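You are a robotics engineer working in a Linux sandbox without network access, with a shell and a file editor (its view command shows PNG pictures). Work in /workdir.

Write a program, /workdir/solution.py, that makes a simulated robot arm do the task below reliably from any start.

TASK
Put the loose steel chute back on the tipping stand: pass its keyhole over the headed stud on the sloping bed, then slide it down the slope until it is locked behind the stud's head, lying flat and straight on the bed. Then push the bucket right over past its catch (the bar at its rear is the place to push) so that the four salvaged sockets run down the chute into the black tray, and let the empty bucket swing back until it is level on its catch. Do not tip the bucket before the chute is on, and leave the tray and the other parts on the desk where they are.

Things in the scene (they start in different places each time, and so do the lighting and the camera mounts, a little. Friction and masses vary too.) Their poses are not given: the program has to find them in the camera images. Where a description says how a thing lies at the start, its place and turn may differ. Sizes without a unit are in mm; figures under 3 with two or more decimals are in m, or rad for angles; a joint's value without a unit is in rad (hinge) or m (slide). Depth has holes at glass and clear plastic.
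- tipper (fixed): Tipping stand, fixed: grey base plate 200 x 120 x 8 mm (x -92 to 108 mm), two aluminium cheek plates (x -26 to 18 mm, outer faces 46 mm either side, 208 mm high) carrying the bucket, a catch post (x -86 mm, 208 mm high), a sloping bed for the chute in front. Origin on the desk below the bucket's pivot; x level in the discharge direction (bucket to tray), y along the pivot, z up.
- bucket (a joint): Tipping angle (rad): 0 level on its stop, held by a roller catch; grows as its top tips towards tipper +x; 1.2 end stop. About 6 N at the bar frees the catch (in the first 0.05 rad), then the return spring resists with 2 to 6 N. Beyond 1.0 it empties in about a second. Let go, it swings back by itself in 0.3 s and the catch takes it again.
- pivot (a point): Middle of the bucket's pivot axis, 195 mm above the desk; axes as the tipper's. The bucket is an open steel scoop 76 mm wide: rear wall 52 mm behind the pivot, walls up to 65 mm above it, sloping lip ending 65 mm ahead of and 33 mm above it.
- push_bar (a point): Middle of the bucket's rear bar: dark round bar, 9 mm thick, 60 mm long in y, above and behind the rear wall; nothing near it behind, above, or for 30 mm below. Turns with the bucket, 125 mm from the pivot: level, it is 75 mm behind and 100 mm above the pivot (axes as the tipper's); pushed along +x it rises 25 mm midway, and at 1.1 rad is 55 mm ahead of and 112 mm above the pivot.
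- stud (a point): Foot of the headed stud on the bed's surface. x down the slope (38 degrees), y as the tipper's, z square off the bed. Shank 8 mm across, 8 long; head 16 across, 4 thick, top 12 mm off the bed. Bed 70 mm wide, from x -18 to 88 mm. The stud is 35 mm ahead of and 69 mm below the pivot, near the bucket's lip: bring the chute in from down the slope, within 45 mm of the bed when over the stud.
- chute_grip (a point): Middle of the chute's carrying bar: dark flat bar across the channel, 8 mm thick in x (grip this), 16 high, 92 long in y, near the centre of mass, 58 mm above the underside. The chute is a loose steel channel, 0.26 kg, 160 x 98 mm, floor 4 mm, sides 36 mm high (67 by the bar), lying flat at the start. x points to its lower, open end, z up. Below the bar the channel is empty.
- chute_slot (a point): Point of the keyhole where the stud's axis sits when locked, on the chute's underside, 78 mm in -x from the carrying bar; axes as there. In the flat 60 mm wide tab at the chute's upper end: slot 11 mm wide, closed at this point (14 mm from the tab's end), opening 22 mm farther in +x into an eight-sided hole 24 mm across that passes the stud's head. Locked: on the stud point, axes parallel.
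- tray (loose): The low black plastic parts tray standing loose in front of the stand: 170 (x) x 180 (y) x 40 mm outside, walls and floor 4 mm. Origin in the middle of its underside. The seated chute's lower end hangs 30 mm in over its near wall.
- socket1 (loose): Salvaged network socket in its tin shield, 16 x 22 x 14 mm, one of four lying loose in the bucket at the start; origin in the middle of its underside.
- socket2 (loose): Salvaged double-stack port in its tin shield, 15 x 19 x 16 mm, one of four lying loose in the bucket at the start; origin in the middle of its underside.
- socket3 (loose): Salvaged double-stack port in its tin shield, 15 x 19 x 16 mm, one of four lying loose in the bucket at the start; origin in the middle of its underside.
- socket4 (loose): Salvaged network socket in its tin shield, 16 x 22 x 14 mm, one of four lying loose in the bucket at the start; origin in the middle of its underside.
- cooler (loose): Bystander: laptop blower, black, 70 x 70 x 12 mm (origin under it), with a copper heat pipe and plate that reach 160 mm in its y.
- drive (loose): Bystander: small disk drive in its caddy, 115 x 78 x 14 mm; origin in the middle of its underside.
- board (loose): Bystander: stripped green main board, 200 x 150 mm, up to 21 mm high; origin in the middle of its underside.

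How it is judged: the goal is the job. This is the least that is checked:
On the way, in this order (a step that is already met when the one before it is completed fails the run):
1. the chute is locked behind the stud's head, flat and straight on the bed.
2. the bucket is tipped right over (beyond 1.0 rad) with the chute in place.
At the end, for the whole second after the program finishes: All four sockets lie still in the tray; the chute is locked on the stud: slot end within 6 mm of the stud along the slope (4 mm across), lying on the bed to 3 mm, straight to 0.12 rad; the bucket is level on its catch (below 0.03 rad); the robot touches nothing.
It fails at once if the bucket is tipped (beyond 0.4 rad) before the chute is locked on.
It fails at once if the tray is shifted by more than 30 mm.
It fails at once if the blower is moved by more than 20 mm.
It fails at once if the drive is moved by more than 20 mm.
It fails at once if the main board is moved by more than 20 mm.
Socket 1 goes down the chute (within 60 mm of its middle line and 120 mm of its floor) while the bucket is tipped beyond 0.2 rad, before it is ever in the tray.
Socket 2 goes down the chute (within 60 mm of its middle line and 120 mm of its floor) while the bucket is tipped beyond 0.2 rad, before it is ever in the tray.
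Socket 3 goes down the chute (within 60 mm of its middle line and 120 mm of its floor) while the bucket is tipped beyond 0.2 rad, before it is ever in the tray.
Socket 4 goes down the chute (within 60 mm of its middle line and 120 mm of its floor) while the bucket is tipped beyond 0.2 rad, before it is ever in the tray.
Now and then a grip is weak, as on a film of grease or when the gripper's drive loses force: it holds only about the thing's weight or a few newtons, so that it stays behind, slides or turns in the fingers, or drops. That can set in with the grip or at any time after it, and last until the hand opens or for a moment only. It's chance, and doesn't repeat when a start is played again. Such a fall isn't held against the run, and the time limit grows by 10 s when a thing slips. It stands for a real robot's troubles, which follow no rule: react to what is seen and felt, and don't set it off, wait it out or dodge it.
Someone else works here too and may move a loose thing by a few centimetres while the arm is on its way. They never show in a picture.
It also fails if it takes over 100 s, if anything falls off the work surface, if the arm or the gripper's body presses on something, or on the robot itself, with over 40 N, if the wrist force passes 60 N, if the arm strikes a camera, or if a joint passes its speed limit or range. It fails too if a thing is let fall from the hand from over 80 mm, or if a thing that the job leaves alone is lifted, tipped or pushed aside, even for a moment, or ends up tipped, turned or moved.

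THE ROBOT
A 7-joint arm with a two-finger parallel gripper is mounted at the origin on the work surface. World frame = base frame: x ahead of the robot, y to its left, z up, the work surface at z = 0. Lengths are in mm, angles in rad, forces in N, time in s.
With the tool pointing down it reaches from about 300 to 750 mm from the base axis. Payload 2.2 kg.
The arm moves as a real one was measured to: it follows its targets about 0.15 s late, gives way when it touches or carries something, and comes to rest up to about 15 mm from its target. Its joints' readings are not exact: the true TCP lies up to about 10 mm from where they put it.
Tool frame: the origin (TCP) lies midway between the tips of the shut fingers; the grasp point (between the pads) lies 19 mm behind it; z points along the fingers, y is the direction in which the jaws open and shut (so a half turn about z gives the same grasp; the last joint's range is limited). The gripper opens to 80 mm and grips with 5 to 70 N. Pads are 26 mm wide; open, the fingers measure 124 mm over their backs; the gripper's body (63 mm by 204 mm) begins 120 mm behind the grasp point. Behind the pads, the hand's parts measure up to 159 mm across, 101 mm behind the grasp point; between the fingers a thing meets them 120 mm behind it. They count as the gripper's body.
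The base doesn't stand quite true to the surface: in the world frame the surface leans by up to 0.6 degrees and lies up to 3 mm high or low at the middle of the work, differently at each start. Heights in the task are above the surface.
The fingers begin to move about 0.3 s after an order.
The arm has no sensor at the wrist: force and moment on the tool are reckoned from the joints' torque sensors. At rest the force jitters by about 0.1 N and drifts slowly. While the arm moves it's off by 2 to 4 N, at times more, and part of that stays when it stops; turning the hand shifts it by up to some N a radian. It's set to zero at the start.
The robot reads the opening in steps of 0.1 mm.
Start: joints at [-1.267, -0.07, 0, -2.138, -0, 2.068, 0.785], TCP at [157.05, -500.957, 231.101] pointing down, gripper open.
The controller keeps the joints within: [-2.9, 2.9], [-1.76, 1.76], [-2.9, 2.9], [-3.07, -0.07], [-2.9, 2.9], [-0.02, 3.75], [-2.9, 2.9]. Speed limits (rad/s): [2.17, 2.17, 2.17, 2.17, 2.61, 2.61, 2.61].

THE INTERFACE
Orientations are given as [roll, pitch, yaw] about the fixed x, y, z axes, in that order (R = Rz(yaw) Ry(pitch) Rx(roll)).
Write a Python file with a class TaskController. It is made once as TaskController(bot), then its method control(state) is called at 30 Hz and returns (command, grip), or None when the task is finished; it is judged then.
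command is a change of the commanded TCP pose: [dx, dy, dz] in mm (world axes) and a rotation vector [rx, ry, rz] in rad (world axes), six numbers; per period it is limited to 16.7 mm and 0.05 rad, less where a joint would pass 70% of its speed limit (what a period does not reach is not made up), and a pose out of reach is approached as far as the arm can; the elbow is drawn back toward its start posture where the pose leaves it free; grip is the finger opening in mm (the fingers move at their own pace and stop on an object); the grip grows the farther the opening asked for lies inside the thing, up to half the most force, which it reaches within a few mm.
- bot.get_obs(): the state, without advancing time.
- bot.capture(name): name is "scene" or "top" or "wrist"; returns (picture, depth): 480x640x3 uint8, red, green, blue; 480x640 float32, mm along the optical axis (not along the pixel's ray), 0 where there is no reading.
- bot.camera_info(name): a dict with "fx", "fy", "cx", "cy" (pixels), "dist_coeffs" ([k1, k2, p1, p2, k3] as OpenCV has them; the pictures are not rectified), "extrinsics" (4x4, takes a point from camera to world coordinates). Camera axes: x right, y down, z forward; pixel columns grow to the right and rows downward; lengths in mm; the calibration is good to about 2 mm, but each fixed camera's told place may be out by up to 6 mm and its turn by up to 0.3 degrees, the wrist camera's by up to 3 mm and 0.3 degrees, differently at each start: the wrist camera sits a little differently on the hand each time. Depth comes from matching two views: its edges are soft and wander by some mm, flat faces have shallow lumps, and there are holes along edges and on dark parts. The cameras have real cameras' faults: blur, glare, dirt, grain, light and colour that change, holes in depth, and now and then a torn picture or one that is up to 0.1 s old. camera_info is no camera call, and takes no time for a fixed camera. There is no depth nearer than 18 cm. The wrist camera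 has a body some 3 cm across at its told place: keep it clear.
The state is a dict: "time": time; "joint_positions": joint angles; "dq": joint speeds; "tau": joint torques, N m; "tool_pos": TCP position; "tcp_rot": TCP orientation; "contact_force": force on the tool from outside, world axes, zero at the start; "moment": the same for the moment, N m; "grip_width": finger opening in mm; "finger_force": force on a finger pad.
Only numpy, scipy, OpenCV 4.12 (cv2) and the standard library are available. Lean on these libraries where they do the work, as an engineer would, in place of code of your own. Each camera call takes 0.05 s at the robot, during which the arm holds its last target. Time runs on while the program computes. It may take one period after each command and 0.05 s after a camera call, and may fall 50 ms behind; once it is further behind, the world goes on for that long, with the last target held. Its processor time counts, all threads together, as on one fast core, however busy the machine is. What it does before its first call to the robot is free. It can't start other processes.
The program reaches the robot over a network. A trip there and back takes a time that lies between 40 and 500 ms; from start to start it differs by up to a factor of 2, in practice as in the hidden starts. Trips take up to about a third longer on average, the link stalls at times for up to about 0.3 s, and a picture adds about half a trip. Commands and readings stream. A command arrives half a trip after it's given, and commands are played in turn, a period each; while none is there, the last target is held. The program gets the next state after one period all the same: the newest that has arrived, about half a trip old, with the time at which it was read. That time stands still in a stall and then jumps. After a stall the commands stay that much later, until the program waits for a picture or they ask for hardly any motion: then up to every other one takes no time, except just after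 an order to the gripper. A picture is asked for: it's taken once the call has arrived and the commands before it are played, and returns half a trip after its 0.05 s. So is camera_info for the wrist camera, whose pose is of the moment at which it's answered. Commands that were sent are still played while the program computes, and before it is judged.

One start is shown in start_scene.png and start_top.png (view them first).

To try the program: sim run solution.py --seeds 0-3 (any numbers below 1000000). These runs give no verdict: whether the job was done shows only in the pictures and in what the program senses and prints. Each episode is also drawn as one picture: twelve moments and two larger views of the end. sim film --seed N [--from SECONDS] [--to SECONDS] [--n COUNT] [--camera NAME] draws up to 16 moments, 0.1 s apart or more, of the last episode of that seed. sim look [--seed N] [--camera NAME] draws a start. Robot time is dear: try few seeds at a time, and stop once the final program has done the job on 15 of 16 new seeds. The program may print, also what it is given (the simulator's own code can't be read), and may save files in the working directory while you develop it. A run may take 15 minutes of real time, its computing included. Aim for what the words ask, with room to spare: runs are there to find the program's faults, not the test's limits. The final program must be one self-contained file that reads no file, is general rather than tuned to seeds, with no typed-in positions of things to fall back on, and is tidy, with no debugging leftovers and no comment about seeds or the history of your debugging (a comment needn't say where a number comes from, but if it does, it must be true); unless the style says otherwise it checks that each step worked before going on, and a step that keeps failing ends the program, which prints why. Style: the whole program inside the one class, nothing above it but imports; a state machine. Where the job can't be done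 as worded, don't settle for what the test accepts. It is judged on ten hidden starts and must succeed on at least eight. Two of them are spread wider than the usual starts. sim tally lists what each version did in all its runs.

View /workdir/start_scene.png

View /workdir/start_top.png

```bash
cd /workdir; ls -la; sim --help; sim run --help; sim film --help; sim look --help; nproc; python3 -c "import cv2,scipy,numpy;print(cv2.__version__,scipy.__version__,numpy.__version__)"; python3 -c "import matplotlib"
```

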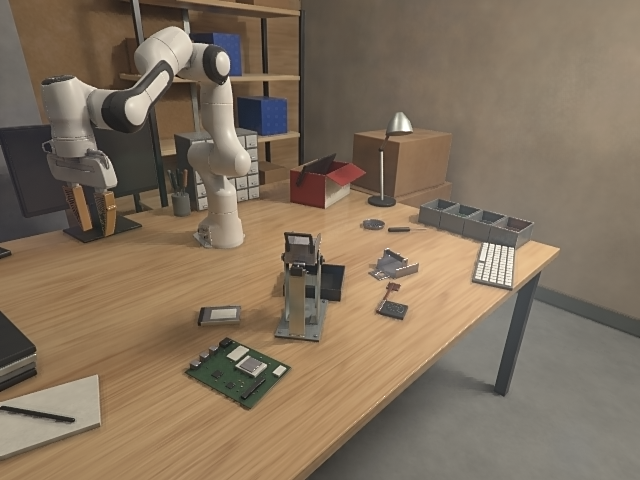

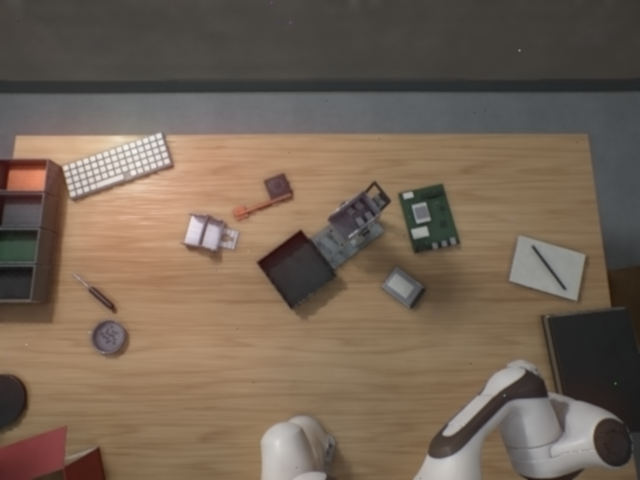

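```text
total 648
drwxr-xr-x  3 agent agent   4096 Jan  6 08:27 .
drwxr-xr-x 23 root  root    4096 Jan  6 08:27 ..
drwxr-xr-x  2 agent agent   4096 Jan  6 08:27 pics
-rw-r--r--  1 agent agent 357280 Jan  1  1970 start_scene.png
-rw-r--r--  1 agent agent 289319 Jan  1  1970 start_top.png
usage: sim [-h] {run,look,film,tally} ...

positional arguments:
  {run,look,film,tally}

options:
  -h, --help            show this help message and exit
usage: sim run [-h] [--seeds SEEDS] [--film] program

positional arguments:
  program

options:
  -h, --help     show this help message and exit
  --seeds SEEDS
  --film
usage: sim film [-h] [--seed SEED] [--from START] [--to STOP] [--n N]
                [--camera CAMERA]

options:
  -h, --help       show this help message and exit
  --seed SEED
  --from START
  --to STOP
  --n N
  --camera CAMERA
usage: sim look [-h] [--seed SEED] [--camera CAMERA]

options:
  -h, --help       show this help message and exit
  --seed SEED
  --camera CAMERA
4
4.12.0 1.16.1 2.3.5
Traceback (most recent call last):
  File "<string>", line 1, in <module>
    import matplotlib
ModuleNotFoundError: No module named 'matplotlib'
```

```bash
cd /workdir; mkdir -p d; cat > probe.py <<'E'
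import numpy as np, pickle, time, os
class TaskController:
    def __init__(s,bot):
        s.bot=bot
    def control(s,st):
        out={'st':st}
        print(st)
        for n in ('top','scene','wrist','top'):
            t=s.bot.get_obs()['time']
            im,d=s.bot.capture(n); ci=s.bot.camera_info(n)
            print(n,t,s.bot.get_obs()['time'])
            out[n if n not in out else n+'2']=(im,d,ci)
            if n=='wrist' or not os.listdir('/workdir/d'): print(ci)
        pickle.dump(out,open('/workdir/d/p%d.pk'%len(os.listdir('/workdir/d')),'wb'))
        return None
E
sim run probe.py --seeds 0-0; ls d pics; for s in 1 2 3 4 5 6; do sim look --seed $s --camera top; done
```

```text
seed 0: ran (2.76 s)
  peaks (forces smoothed over 0.04 s; joint_speed as a share of its limit): {'wrist_N': 0.06, 'joint_speed': 0.0}
  printed:
    {'time': 0.0, 'joint_positions': array([-1.26701342e+00, -6.66681683e-02,  2.58047472e-05, -2.13770242e+00,
           -1.77369892e-07,  2.06798072e+00,  7.85025142e-01]), 'dq': array([-1.31758511e-03, -4.54180083e-04, -8.34521583e-04,  4.03339096e-05,
            7.87716241e-04,  2.15192932e-03,  3.98905404e-04]), 'tau': array([-9.91920382e-02, -2.85092754e+01, -8.82138244e-02,  2.31694241e+01,
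            5.60409889e-01,  2.48898605e+00, -1.52298275e-02]), 'tool_pos': array([ 157.00581528, -500.79390481,  229.4383729 ]), 'tcp_rot': array([ 3.14159070e+00,  3.05352544e-03, -1.26701274e+00]), 'contact_force': array([0., 0., 0.]), 'moment': array([-0.00146942, -0.00095048, -0.00221025]), 'finger_force': 0.0, 'grip_width': 80.514}
    top 0.0 0.2167
    {'fx': 425.88, 'fy': 425.88, 'cx': 319.5, 'cy': 239.5, 'dist_coeffs': array([-0.05,  0.06,  0.  ,  0.  ,  0.  ]), 'extrinsics': array([[-7.30485144e-03, -9.85336844e-01,  1.70463905e-01,
             3.58677783e+02],
           [-9.99966214e-01,  7.84048967e-03,  2.46925418e-03,
            -5.85457530e+01],
           [-3.76956761e-03, -1.70440108e-01, -9.85360827e-01,
             1.31088815e+03],
           [ 0.00000000e+00,  0.00000000e+00,  0.00000000e+00,
             1.00000000e+00]])}
    scene 0.2167 0.5667
    {'fx': 409.8, 'fy': 409.8, 'cx': 316.8, 'cy': 245.8, 'dist_coeffs': array([0.05, 0.  , 0.  , 0.  , 0.  ]), 'extrinsics': array([[ 7.08162805e-01,  2.98737632e-01, -6.39735312e-01,
             1.31175821e+03],
           [ 7.06021024e-01, -2.91528420e-01,  6.45403358e-01,
            -8.16953842e+02],
           [ 6.30524618e-03, -9.08717232e-01, -4.17364633e-01,
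             6.84285906e+02],
           [ 0.00000000e+00,  0.00000000e+00,  0.00000000e+00,
             1.00000000e+00]])}
    wrist 0.5667 1.0667
    {'fx': 430.19999999999993, 'fy': 428.38666666666666, 'cx': 319.5, 'cy': 239.5, 'dist_coeffs': array([-0.08833,  0.055  ,  0.     ,  0.     ,  0.     ]), 'extrinsics': array([[-9.54533641e-01, -2.88607475e-01, -7.46408349e-02,
             1.76993025e+02],
           [-2.98103101e-01,  9.23905581e-01,  2.39860415e-01,
            -5.71354915e+02],
           [-2.64424653e-04,  2.51205499e-01, -9.67933741e-01,
             4.14179812e+02],
           [ 0.00000000e+00,  0.00000000e+00,  0.00000000e+00,
             1.00000000e+00]])}
    top 1.0667 1.375
    {'fx': 425.88, 'fy': 425.88, 'cx': 319.5, 'cy': 239.5, 'dist_coeffs': array([-0.05,  0.06,  0.  ,  0.  ,  0.  ]), 'extrinsics': array([[-7.30485144e-03, -9.85336844e-01,  1.70463905e-01,
             3.58677783e+02],
           [-9.99966214e-01,  7.84048967e-03,  2.46925418e-03,
            -5.85457530e+01],
           [-3.76956761e-03, -1.70440108e-01, -9.85360827e-01,
             1.31088815e+03],
           [ 0.00000000e+00,  0.00000000e+00,  0.00000000e+00,
             1.00000000e+00]])}
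1 run
d:
p0.pk

pics:
picture: /workdir/pics/look_1.png
picture: /workdir/pics/look_2.png
picture: /workdir/pics/look_3.png
picture: /workdir/pics/look_4.png
picture: /workdir/pics/look_5.png
picture: /workdir/pics/look_6.png
```

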